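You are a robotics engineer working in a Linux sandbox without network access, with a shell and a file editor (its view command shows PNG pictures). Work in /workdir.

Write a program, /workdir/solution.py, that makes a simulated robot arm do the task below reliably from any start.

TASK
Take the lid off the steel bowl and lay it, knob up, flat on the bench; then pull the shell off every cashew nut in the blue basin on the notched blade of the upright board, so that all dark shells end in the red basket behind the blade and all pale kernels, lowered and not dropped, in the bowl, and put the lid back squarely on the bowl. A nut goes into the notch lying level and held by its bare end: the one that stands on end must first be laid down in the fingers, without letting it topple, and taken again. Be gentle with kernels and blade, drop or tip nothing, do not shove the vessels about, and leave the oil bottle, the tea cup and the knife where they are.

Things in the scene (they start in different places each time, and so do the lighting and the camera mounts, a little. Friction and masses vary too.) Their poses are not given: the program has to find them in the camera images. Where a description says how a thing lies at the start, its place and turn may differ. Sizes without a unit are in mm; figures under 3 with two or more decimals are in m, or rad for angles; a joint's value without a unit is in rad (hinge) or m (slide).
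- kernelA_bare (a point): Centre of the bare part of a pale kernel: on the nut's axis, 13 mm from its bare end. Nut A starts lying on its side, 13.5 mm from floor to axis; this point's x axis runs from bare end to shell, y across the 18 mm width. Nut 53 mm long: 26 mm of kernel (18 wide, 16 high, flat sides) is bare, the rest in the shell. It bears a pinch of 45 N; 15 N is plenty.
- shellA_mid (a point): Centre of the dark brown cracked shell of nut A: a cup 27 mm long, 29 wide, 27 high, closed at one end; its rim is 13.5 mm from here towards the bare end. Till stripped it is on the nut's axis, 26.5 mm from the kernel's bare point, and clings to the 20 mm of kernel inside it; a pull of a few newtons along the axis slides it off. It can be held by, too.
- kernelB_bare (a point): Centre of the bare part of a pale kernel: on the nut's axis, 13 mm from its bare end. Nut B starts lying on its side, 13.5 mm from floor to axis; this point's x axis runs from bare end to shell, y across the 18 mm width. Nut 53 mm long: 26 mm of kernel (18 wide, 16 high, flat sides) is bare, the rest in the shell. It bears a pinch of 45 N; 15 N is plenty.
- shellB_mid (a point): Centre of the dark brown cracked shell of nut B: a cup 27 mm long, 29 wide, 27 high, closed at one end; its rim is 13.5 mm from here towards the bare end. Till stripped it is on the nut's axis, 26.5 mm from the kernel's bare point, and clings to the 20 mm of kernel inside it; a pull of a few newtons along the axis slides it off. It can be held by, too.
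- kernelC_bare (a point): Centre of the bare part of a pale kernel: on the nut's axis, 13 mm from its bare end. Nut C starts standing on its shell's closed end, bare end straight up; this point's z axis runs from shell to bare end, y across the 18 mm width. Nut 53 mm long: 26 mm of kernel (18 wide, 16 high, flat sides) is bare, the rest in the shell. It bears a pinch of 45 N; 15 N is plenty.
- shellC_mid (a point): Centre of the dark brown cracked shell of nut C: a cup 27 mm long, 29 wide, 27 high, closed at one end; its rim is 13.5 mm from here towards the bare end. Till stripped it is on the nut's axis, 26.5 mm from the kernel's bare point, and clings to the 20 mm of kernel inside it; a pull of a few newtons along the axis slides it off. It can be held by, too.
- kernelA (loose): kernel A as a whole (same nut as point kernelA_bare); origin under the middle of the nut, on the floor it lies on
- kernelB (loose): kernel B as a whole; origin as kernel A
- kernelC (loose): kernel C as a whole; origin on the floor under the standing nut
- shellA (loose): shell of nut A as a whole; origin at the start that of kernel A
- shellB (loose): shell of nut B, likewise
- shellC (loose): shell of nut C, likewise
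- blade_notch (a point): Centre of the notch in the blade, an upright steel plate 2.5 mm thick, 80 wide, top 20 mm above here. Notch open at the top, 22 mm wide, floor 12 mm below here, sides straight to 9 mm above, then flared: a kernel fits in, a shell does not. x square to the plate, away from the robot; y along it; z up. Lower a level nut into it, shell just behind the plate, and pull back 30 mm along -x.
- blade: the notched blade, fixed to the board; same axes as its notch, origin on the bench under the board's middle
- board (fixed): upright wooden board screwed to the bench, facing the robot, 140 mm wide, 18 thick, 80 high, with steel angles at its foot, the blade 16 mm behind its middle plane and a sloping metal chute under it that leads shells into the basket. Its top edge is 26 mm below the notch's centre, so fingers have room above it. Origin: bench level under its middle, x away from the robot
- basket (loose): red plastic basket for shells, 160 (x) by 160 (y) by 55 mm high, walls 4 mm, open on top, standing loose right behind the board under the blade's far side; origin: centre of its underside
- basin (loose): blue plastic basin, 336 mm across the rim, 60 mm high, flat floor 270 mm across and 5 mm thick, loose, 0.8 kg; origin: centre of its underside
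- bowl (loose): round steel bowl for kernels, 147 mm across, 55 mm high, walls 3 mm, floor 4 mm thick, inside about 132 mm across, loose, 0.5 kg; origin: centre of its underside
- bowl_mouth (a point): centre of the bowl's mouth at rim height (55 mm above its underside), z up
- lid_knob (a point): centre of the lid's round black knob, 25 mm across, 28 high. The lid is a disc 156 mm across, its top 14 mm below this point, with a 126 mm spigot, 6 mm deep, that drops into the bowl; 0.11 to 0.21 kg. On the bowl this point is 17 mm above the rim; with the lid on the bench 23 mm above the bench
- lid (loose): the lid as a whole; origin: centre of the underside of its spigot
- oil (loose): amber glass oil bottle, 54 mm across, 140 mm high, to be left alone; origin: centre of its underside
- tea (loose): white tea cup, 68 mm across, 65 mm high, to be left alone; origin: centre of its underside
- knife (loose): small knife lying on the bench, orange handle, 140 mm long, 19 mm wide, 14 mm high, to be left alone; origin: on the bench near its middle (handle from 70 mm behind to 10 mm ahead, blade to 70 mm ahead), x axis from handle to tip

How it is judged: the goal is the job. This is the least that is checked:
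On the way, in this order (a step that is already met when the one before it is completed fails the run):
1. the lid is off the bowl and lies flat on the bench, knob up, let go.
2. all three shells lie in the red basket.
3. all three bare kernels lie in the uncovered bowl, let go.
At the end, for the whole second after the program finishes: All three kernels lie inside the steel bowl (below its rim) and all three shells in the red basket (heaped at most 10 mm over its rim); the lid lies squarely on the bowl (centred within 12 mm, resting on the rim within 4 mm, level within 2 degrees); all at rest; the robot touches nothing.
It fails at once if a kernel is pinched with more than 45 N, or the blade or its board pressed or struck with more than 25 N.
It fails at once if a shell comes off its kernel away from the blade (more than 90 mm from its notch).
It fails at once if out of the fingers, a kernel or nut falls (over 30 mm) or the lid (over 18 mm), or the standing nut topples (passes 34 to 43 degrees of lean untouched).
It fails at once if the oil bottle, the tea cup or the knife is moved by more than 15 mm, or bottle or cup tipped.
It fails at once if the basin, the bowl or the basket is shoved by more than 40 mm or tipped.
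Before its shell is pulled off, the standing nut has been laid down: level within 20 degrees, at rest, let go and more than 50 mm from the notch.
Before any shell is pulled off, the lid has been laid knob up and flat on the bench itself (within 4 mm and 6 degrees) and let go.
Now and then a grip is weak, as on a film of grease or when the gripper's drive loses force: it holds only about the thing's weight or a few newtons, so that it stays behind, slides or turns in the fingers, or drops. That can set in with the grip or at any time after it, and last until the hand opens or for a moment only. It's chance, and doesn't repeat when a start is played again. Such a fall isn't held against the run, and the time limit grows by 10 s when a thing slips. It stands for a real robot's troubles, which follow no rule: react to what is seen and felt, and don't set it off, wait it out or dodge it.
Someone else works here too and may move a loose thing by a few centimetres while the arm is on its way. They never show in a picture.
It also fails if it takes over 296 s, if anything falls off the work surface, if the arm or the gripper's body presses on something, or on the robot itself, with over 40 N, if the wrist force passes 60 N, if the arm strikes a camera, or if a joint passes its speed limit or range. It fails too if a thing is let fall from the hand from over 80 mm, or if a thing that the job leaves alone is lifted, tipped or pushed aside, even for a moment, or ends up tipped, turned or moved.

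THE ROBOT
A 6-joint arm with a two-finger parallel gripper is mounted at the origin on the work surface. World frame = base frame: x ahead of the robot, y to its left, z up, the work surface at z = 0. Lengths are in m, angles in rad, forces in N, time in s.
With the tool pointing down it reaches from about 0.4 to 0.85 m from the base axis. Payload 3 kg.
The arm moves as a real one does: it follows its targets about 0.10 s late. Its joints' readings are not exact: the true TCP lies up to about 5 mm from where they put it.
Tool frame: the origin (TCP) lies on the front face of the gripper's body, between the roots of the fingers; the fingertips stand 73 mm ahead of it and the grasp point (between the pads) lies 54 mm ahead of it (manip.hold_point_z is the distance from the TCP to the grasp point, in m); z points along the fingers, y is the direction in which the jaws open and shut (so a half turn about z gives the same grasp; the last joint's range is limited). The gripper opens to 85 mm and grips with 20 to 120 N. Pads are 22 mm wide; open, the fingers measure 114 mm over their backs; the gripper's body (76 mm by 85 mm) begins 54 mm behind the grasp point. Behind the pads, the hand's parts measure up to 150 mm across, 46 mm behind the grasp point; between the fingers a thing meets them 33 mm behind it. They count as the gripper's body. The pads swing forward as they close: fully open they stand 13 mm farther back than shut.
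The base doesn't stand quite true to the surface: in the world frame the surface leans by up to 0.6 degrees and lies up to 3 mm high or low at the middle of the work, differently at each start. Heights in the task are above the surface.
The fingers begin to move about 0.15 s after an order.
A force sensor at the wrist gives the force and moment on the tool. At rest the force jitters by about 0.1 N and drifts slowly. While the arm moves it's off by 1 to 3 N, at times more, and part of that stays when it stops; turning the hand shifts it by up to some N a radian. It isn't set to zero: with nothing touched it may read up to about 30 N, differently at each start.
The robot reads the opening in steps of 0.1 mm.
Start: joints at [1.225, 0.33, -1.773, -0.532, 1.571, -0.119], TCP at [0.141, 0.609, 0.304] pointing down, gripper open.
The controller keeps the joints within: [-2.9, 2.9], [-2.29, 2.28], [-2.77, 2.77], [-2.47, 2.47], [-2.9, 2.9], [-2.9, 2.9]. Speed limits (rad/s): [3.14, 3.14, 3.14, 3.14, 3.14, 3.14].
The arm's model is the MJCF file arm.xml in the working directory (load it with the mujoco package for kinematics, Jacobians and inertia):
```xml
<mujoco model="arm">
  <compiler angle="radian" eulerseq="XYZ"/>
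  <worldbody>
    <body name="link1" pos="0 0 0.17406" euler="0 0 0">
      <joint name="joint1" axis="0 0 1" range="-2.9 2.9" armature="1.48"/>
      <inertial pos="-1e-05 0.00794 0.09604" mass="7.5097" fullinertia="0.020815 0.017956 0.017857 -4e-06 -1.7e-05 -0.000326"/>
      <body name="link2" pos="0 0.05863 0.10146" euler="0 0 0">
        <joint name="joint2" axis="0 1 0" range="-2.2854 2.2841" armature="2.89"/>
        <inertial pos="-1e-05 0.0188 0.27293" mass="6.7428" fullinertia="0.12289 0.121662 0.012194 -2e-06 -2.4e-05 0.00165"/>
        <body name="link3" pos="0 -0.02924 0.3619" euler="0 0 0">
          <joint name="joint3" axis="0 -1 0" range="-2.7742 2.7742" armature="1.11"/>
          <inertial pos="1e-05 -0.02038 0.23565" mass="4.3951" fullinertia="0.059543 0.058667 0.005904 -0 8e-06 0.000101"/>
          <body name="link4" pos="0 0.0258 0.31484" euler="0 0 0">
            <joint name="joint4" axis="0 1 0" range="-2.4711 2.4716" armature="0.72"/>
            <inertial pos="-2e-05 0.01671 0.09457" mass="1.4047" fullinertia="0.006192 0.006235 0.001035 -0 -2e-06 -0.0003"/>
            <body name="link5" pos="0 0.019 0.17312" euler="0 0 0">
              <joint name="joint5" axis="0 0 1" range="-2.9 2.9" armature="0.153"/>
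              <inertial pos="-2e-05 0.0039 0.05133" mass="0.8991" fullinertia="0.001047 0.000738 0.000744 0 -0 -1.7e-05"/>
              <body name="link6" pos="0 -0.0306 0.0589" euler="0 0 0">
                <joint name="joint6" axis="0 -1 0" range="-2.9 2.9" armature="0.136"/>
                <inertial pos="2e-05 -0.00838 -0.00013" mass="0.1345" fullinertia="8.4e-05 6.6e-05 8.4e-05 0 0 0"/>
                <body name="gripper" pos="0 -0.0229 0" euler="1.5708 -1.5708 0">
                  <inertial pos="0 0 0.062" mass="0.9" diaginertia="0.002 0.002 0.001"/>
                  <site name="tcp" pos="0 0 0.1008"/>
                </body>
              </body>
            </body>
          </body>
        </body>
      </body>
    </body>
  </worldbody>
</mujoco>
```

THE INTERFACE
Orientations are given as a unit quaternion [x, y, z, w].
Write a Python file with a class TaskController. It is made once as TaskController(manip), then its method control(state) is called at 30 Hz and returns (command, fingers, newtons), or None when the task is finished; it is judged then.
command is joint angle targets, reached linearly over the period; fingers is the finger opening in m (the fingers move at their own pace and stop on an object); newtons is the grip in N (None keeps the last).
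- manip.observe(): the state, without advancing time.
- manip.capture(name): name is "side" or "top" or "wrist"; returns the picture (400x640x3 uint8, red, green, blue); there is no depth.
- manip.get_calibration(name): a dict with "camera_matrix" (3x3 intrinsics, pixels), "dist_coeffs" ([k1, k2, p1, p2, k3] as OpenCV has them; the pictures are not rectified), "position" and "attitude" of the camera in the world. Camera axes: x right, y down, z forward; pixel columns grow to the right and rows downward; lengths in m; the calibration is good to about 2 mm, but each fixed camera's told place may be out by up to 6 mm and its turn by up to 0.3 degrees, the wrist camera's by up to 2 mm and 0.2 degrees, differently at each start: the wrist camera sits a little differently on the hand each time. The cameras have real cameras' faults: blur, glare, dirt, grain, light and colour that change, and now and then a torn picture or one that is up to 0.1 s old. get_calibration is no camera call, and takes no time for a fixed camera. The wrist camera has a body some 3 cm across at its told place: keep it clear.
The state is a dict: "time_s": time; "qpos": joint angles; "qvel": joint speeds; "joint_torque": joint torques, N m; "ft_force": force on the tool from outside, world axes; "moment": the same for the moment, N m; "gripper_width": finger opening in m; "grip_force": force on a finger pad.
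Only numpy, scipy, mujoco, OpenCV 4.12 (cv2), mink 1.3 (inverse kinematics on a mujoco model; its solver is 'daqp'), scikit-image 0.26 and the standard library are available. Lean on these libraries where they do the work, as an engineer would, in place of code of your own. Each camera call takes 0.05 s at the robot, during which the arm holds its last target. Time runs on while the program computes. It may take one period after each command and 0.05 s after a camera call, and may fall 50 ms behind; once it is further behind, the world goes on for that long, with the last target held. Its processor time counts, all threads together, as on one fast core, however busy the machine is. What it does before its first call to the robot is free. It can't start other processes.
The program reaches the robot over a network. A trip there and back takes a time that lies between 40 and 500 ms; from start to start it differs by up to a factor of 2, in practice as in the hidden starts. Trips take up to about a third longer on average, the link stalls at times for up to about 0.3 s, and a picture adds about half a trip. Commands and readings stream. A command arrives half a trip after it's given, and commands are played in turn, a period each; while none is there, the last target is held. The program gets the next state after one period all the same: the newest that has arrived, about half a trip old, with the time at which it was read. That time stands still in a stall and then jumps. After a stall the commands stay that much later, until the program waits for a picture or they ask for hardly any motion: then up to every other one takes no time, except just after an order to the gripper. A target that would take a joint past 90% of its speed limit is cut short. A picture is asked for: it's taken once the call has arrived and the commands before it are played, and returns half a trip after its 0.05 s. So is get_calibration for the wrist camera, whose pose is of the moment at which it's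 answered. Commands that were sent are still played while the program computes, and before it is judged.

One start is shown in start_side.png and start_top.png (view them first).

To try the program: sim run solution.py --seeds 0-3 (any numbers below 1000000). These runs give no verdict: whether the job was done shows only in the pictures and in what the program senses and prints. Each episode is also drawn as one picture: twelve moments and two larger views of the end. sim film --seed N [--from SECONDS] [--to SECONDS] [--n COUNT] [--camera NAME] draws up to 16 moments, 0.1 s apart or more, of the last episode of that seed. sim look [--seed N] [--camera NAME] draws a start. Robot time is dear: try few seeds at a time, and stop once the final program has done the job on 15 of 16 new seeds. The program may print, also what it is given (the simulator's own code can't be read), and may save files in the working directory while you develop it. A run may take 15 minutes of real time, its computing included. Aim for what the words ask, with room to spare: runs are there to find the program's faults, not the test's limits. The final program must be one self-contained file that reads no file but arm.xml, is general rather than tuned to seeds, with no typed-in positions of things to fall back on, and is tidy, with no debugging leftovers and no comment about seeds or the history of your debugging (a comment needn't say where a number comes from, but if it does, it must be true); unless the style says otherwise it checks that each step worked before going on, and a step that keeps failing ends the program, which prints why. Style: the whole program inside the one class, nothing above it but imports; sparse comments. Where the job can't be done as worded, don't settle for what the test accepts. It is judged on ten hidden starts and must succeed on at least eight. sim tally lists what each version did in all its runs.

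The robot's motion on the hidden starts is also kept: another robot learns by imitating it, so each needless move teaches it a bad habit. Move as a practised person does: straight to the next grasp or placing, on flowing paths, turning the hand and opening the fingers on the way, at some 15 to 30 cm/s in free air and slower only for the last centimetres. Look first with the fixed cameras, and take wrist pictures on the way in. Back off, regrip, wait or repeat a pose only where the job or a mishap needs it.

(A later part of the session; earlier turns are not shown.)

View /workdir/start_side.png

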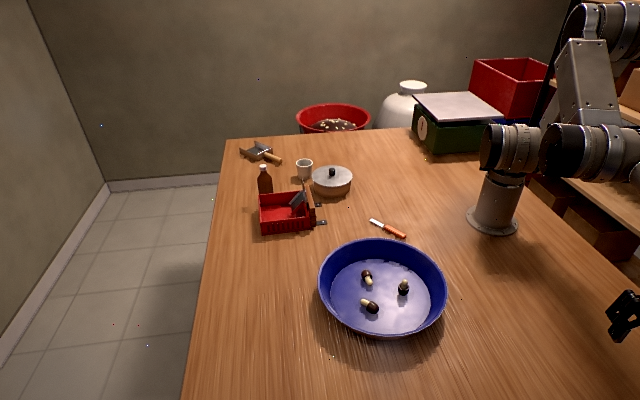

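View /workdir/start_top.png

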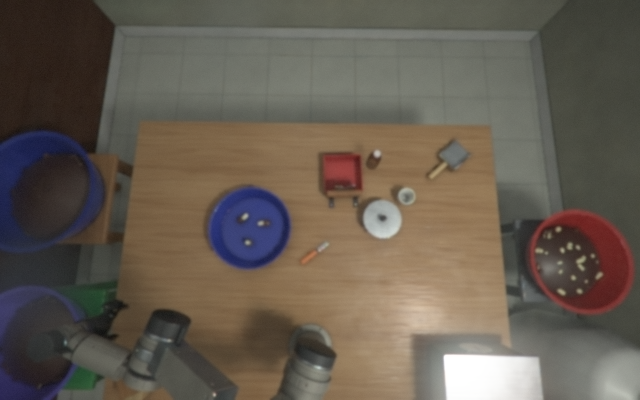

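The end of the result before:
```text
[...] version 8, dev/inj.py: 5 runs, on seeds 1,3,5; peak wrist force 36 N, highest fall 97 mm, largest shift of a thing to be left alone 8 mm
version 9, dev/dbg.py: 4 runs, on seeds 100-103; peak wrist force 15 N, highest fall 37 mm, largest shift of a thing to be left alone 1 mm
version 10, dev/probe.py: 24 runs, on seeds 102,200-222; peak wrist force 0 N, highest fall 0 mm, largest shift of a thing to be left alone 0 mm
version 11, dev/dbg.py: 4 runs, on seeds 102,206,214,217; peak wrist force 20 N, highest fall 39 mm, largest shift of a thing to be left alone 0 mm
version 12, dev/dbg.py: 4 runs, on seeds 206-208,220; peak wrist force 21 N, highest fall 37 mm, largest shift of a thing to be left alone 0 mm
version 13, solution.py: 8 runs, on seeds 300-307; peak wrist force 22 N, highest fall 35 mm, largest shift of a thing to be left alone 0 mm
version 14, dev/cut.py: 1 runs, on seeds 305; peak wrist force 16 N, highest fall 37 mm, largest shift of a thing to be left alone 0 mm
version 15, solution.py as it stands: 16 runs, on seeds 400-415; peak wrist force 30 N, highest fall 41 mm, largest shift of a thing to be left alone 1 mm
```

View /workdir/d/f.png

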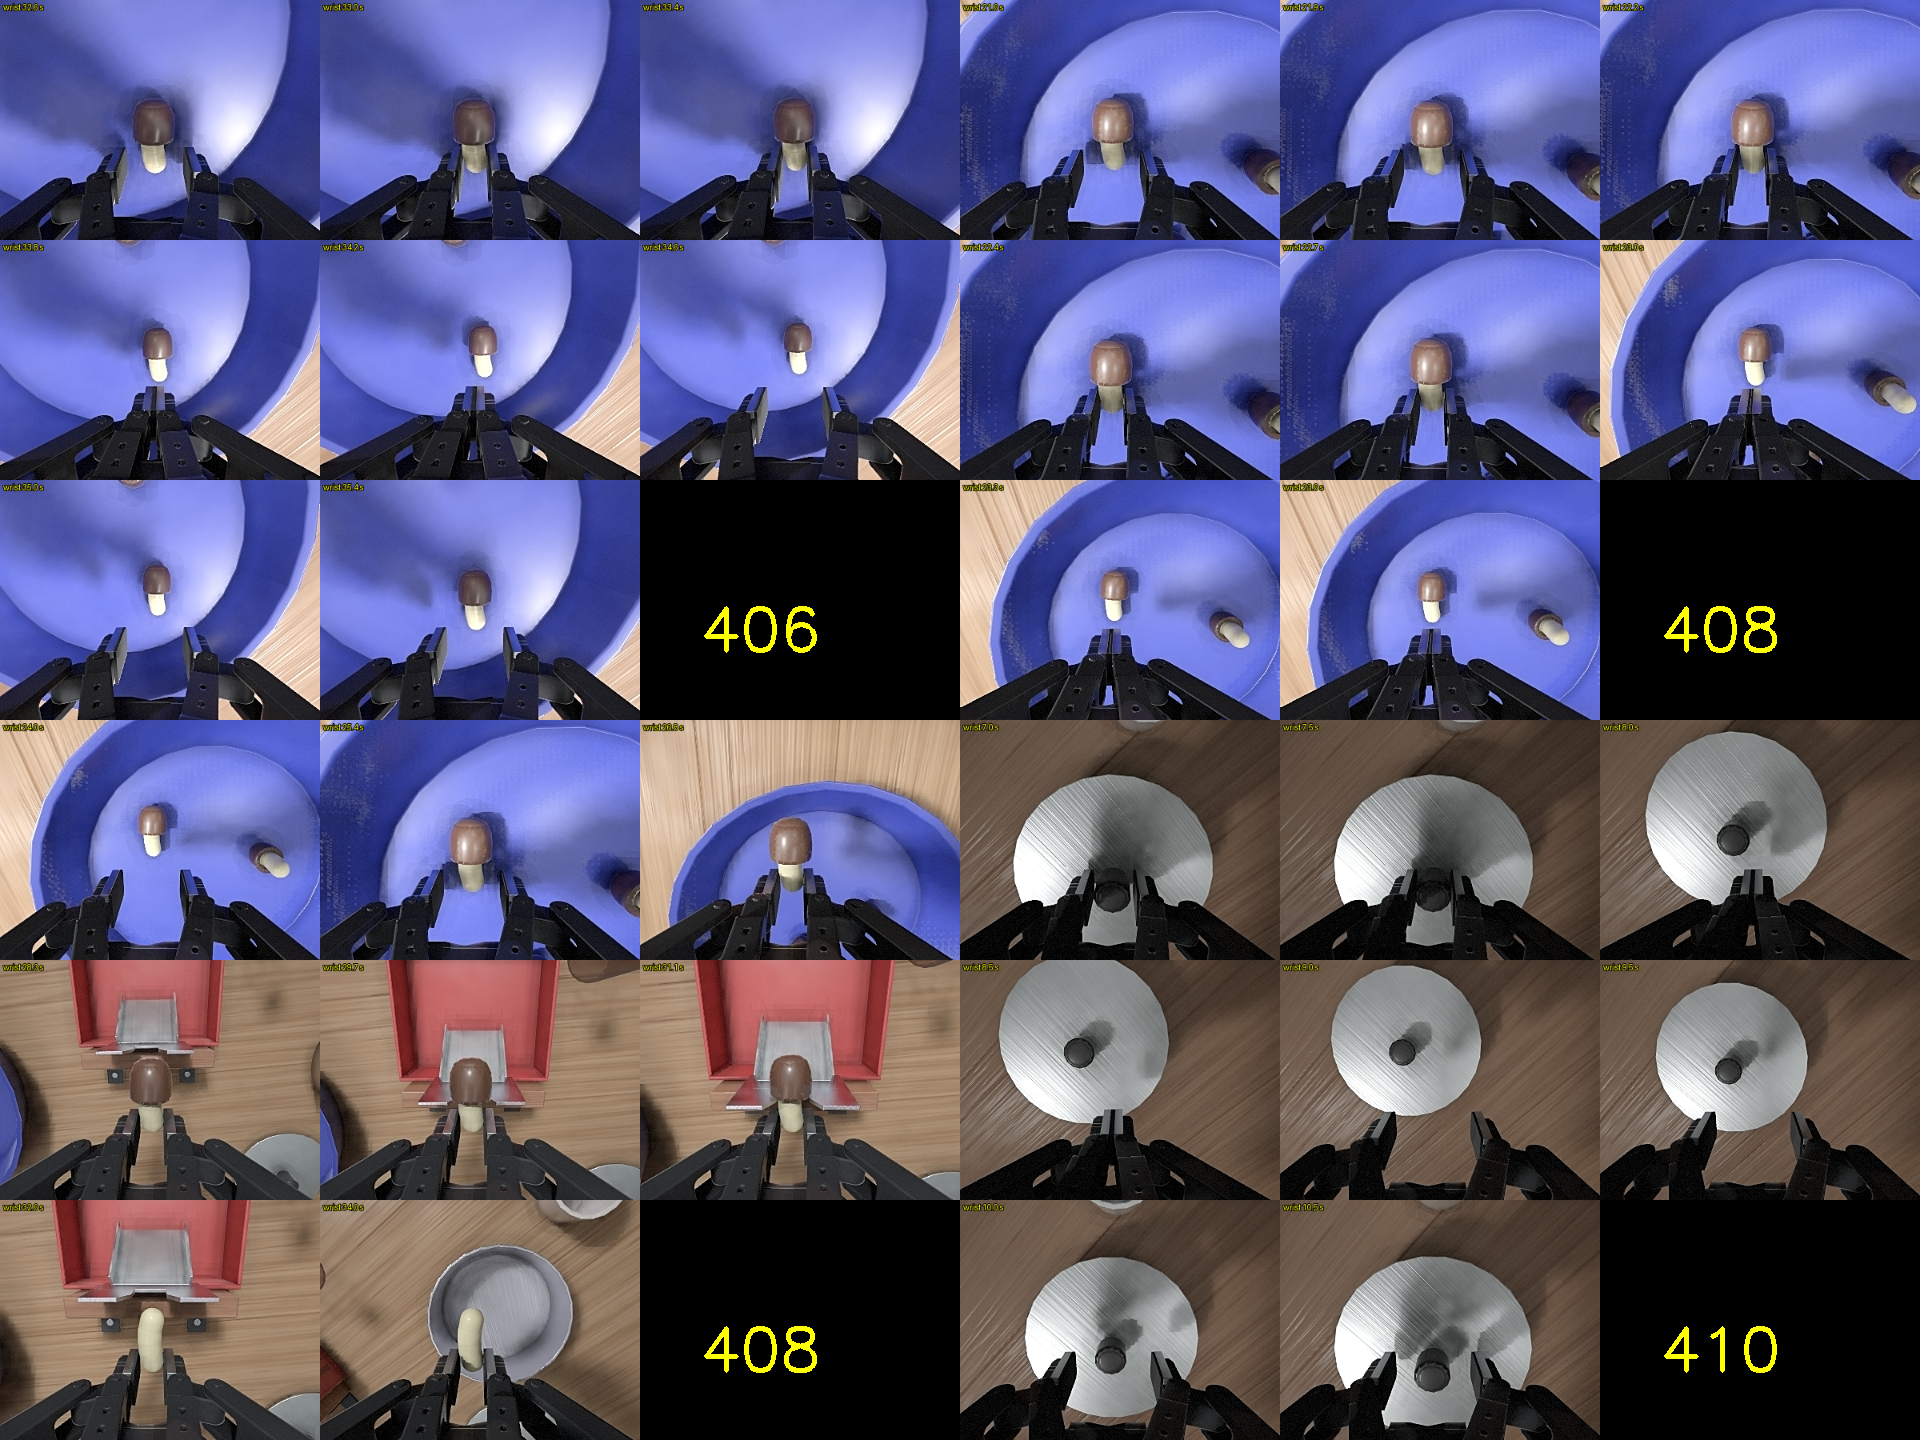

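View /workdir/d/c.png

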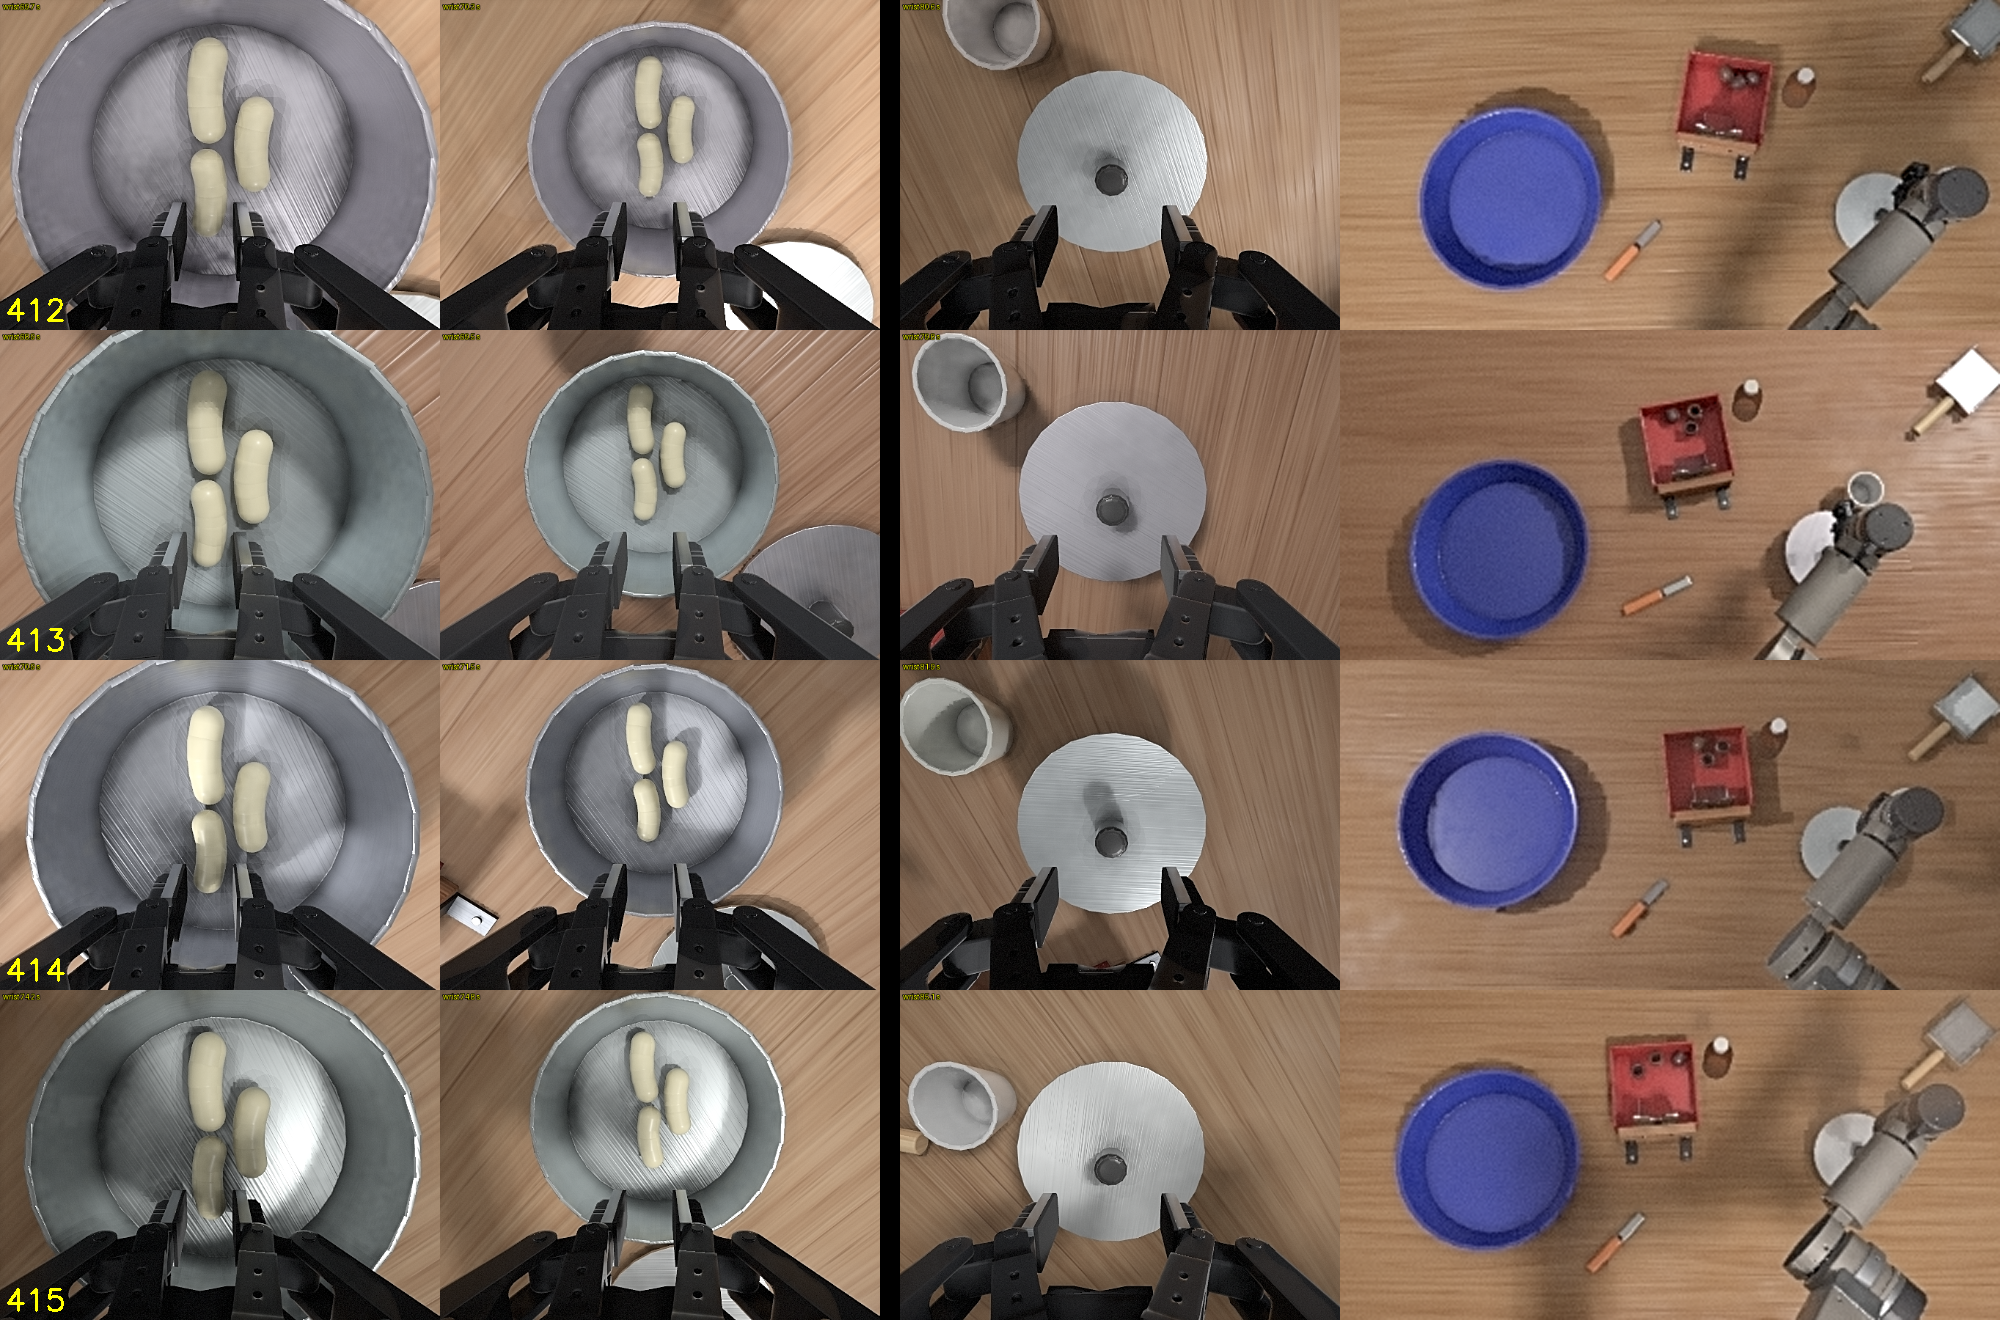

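```bash
cd /workdir && python - <<'E'
import subprocess,cv2,numpy as np
def film(s,a,b,n=16):
    p=subprocess.run(f'sim film --seed {s} --from {a} --to {b} --n {n} --camera wrist',shell=True,capture_output=True,text=True).stdout.split()[-1]
    im=cv2.resize(cv2.imread(p),(1000,750)); cv2.putText(im,str(s),(5,740),0,1,(0,255,255),2); return im
o=[film(412,6,12),film(412,71.5,79),film(408,6,21),film(410,10.5,16.5)]
cv2.imwrite('d/f.png',np.vstack([np.hstack(o[:2]),np.hstack(o[2:])]))
o=[film(412,18,24),film(412,35,41),film(412,59.5,65.5),film(410,76.5,84)]
cv2.imwrite('d/g.png',np.vstack([np.hstack(o[:2]),np.hstack(o[2:])]))
E
md5sum solution.py; grep -nE "#|print\(|open\(|seed" solution.py; head -8 solution.py
```

View /workdir/d/f.png

View /workdir/d/g.png

```text
382035ccf21093e1228a6fa50f47c39f  solution.py
69:            print(f"Stopped at {state['time_s']:.1f} s: {reason}")
73:    # ---- the job ----
84:        print(f"Done in {self.state['time_s']:.1f} s")
95:                print(f"At {self.state['time_s']:.1f} s, {what}: {mishap}")
99:        # The finger pads show how the wrist camera really sits on the hand.
117:    # ---- the lid ----
174:        # The lid comes in sideways, so that the wrist camera sees the bowl beside it.
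188:            print("The bowl is hidden behind the lid; going by where it was last seen")
201:    # ---- the nuts ----
405:        # Coming down backwards levels a nut that has swung down in the fingers.
451:            # The plate goes midway between the pads and the shell's rim.
470:        # A joint that reverses would first stand still for its friction's dead band, so it gets a push.
474:            print("The pull met too much resistance")
541:    # ---- finding things ----
760:    # ---- outline matching ----
982:    # ---- motion ----
1118:                # The arm is stiff, so a feeling target never runs far ahead of it, however slow the link.
import cv2
import mink
import mujoco
import numpy as np
from scipy.spatial.transform import Rotation


class TaskController:
```

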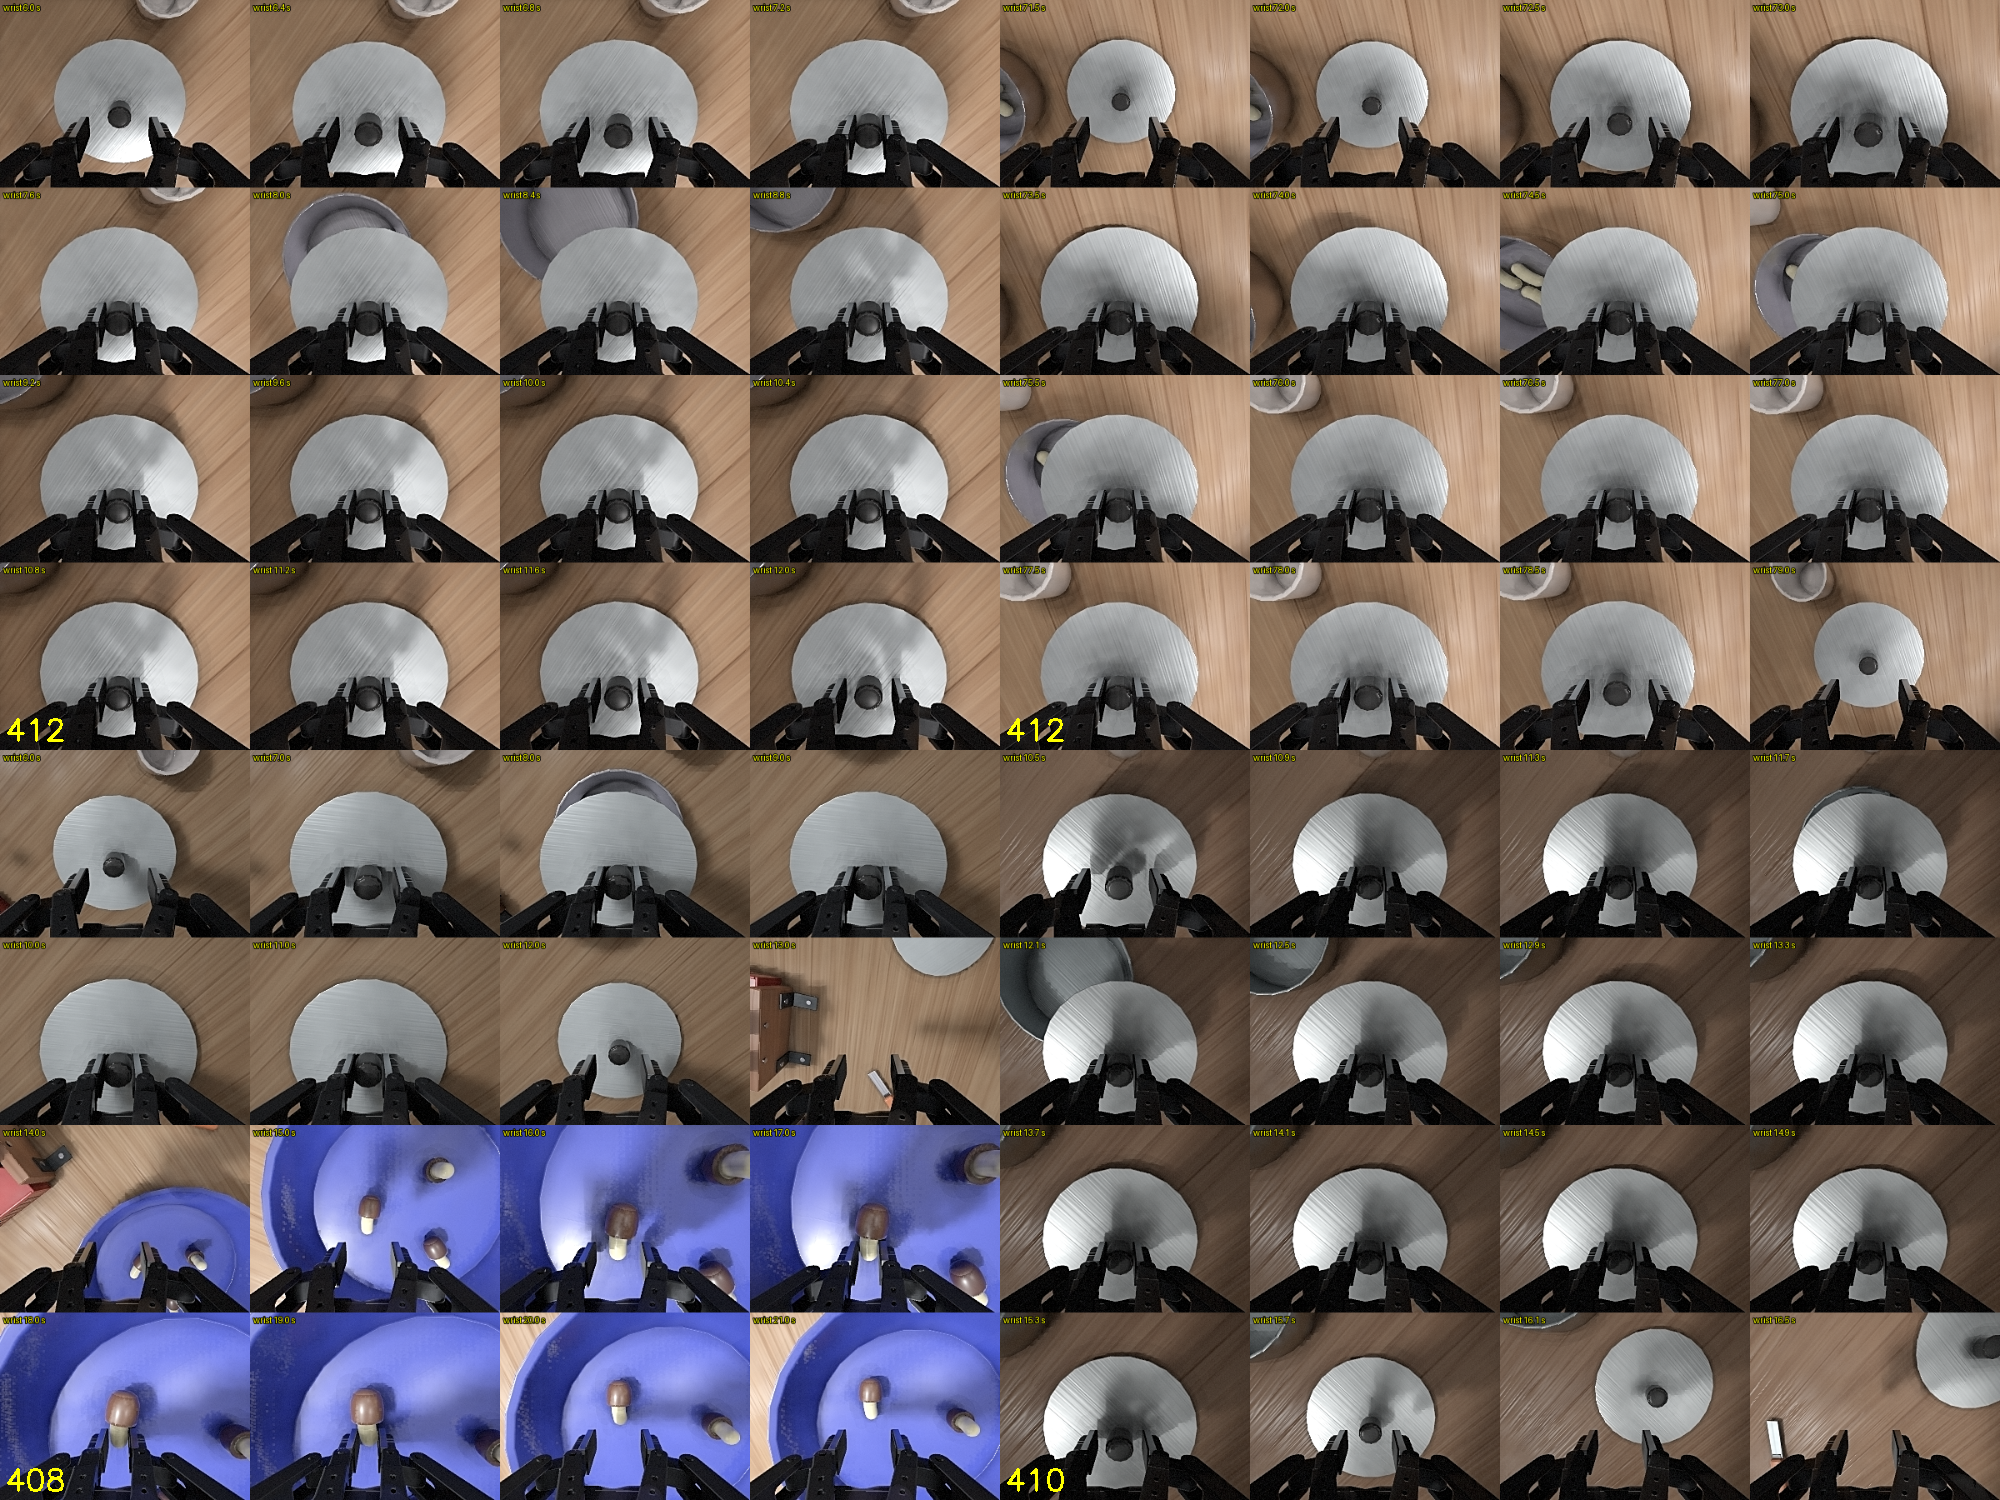

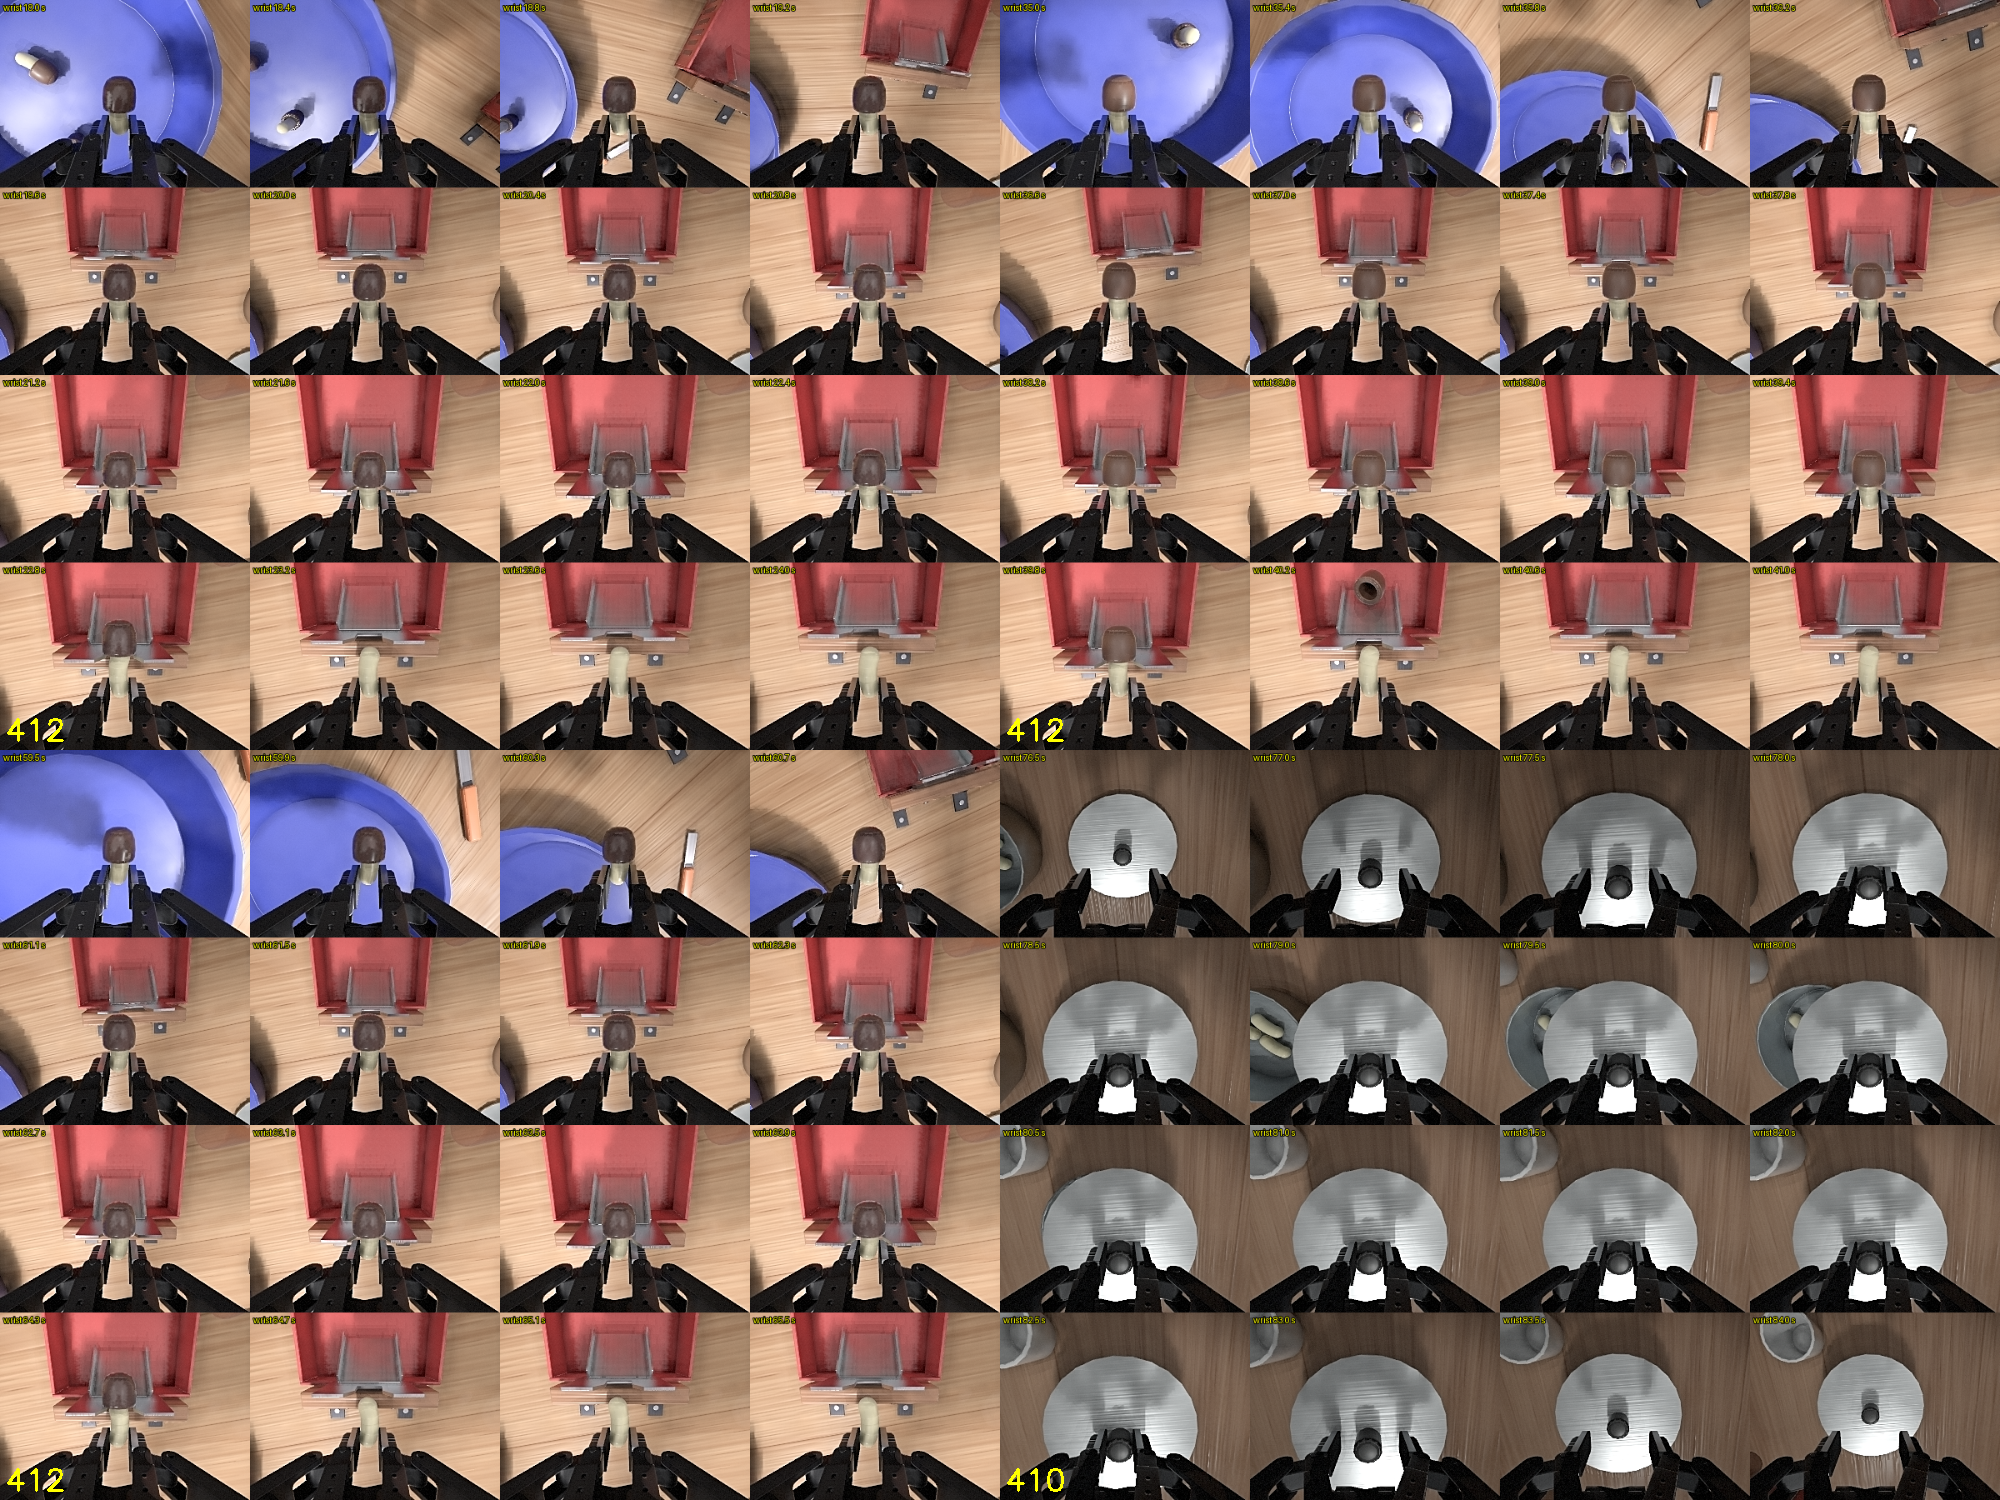

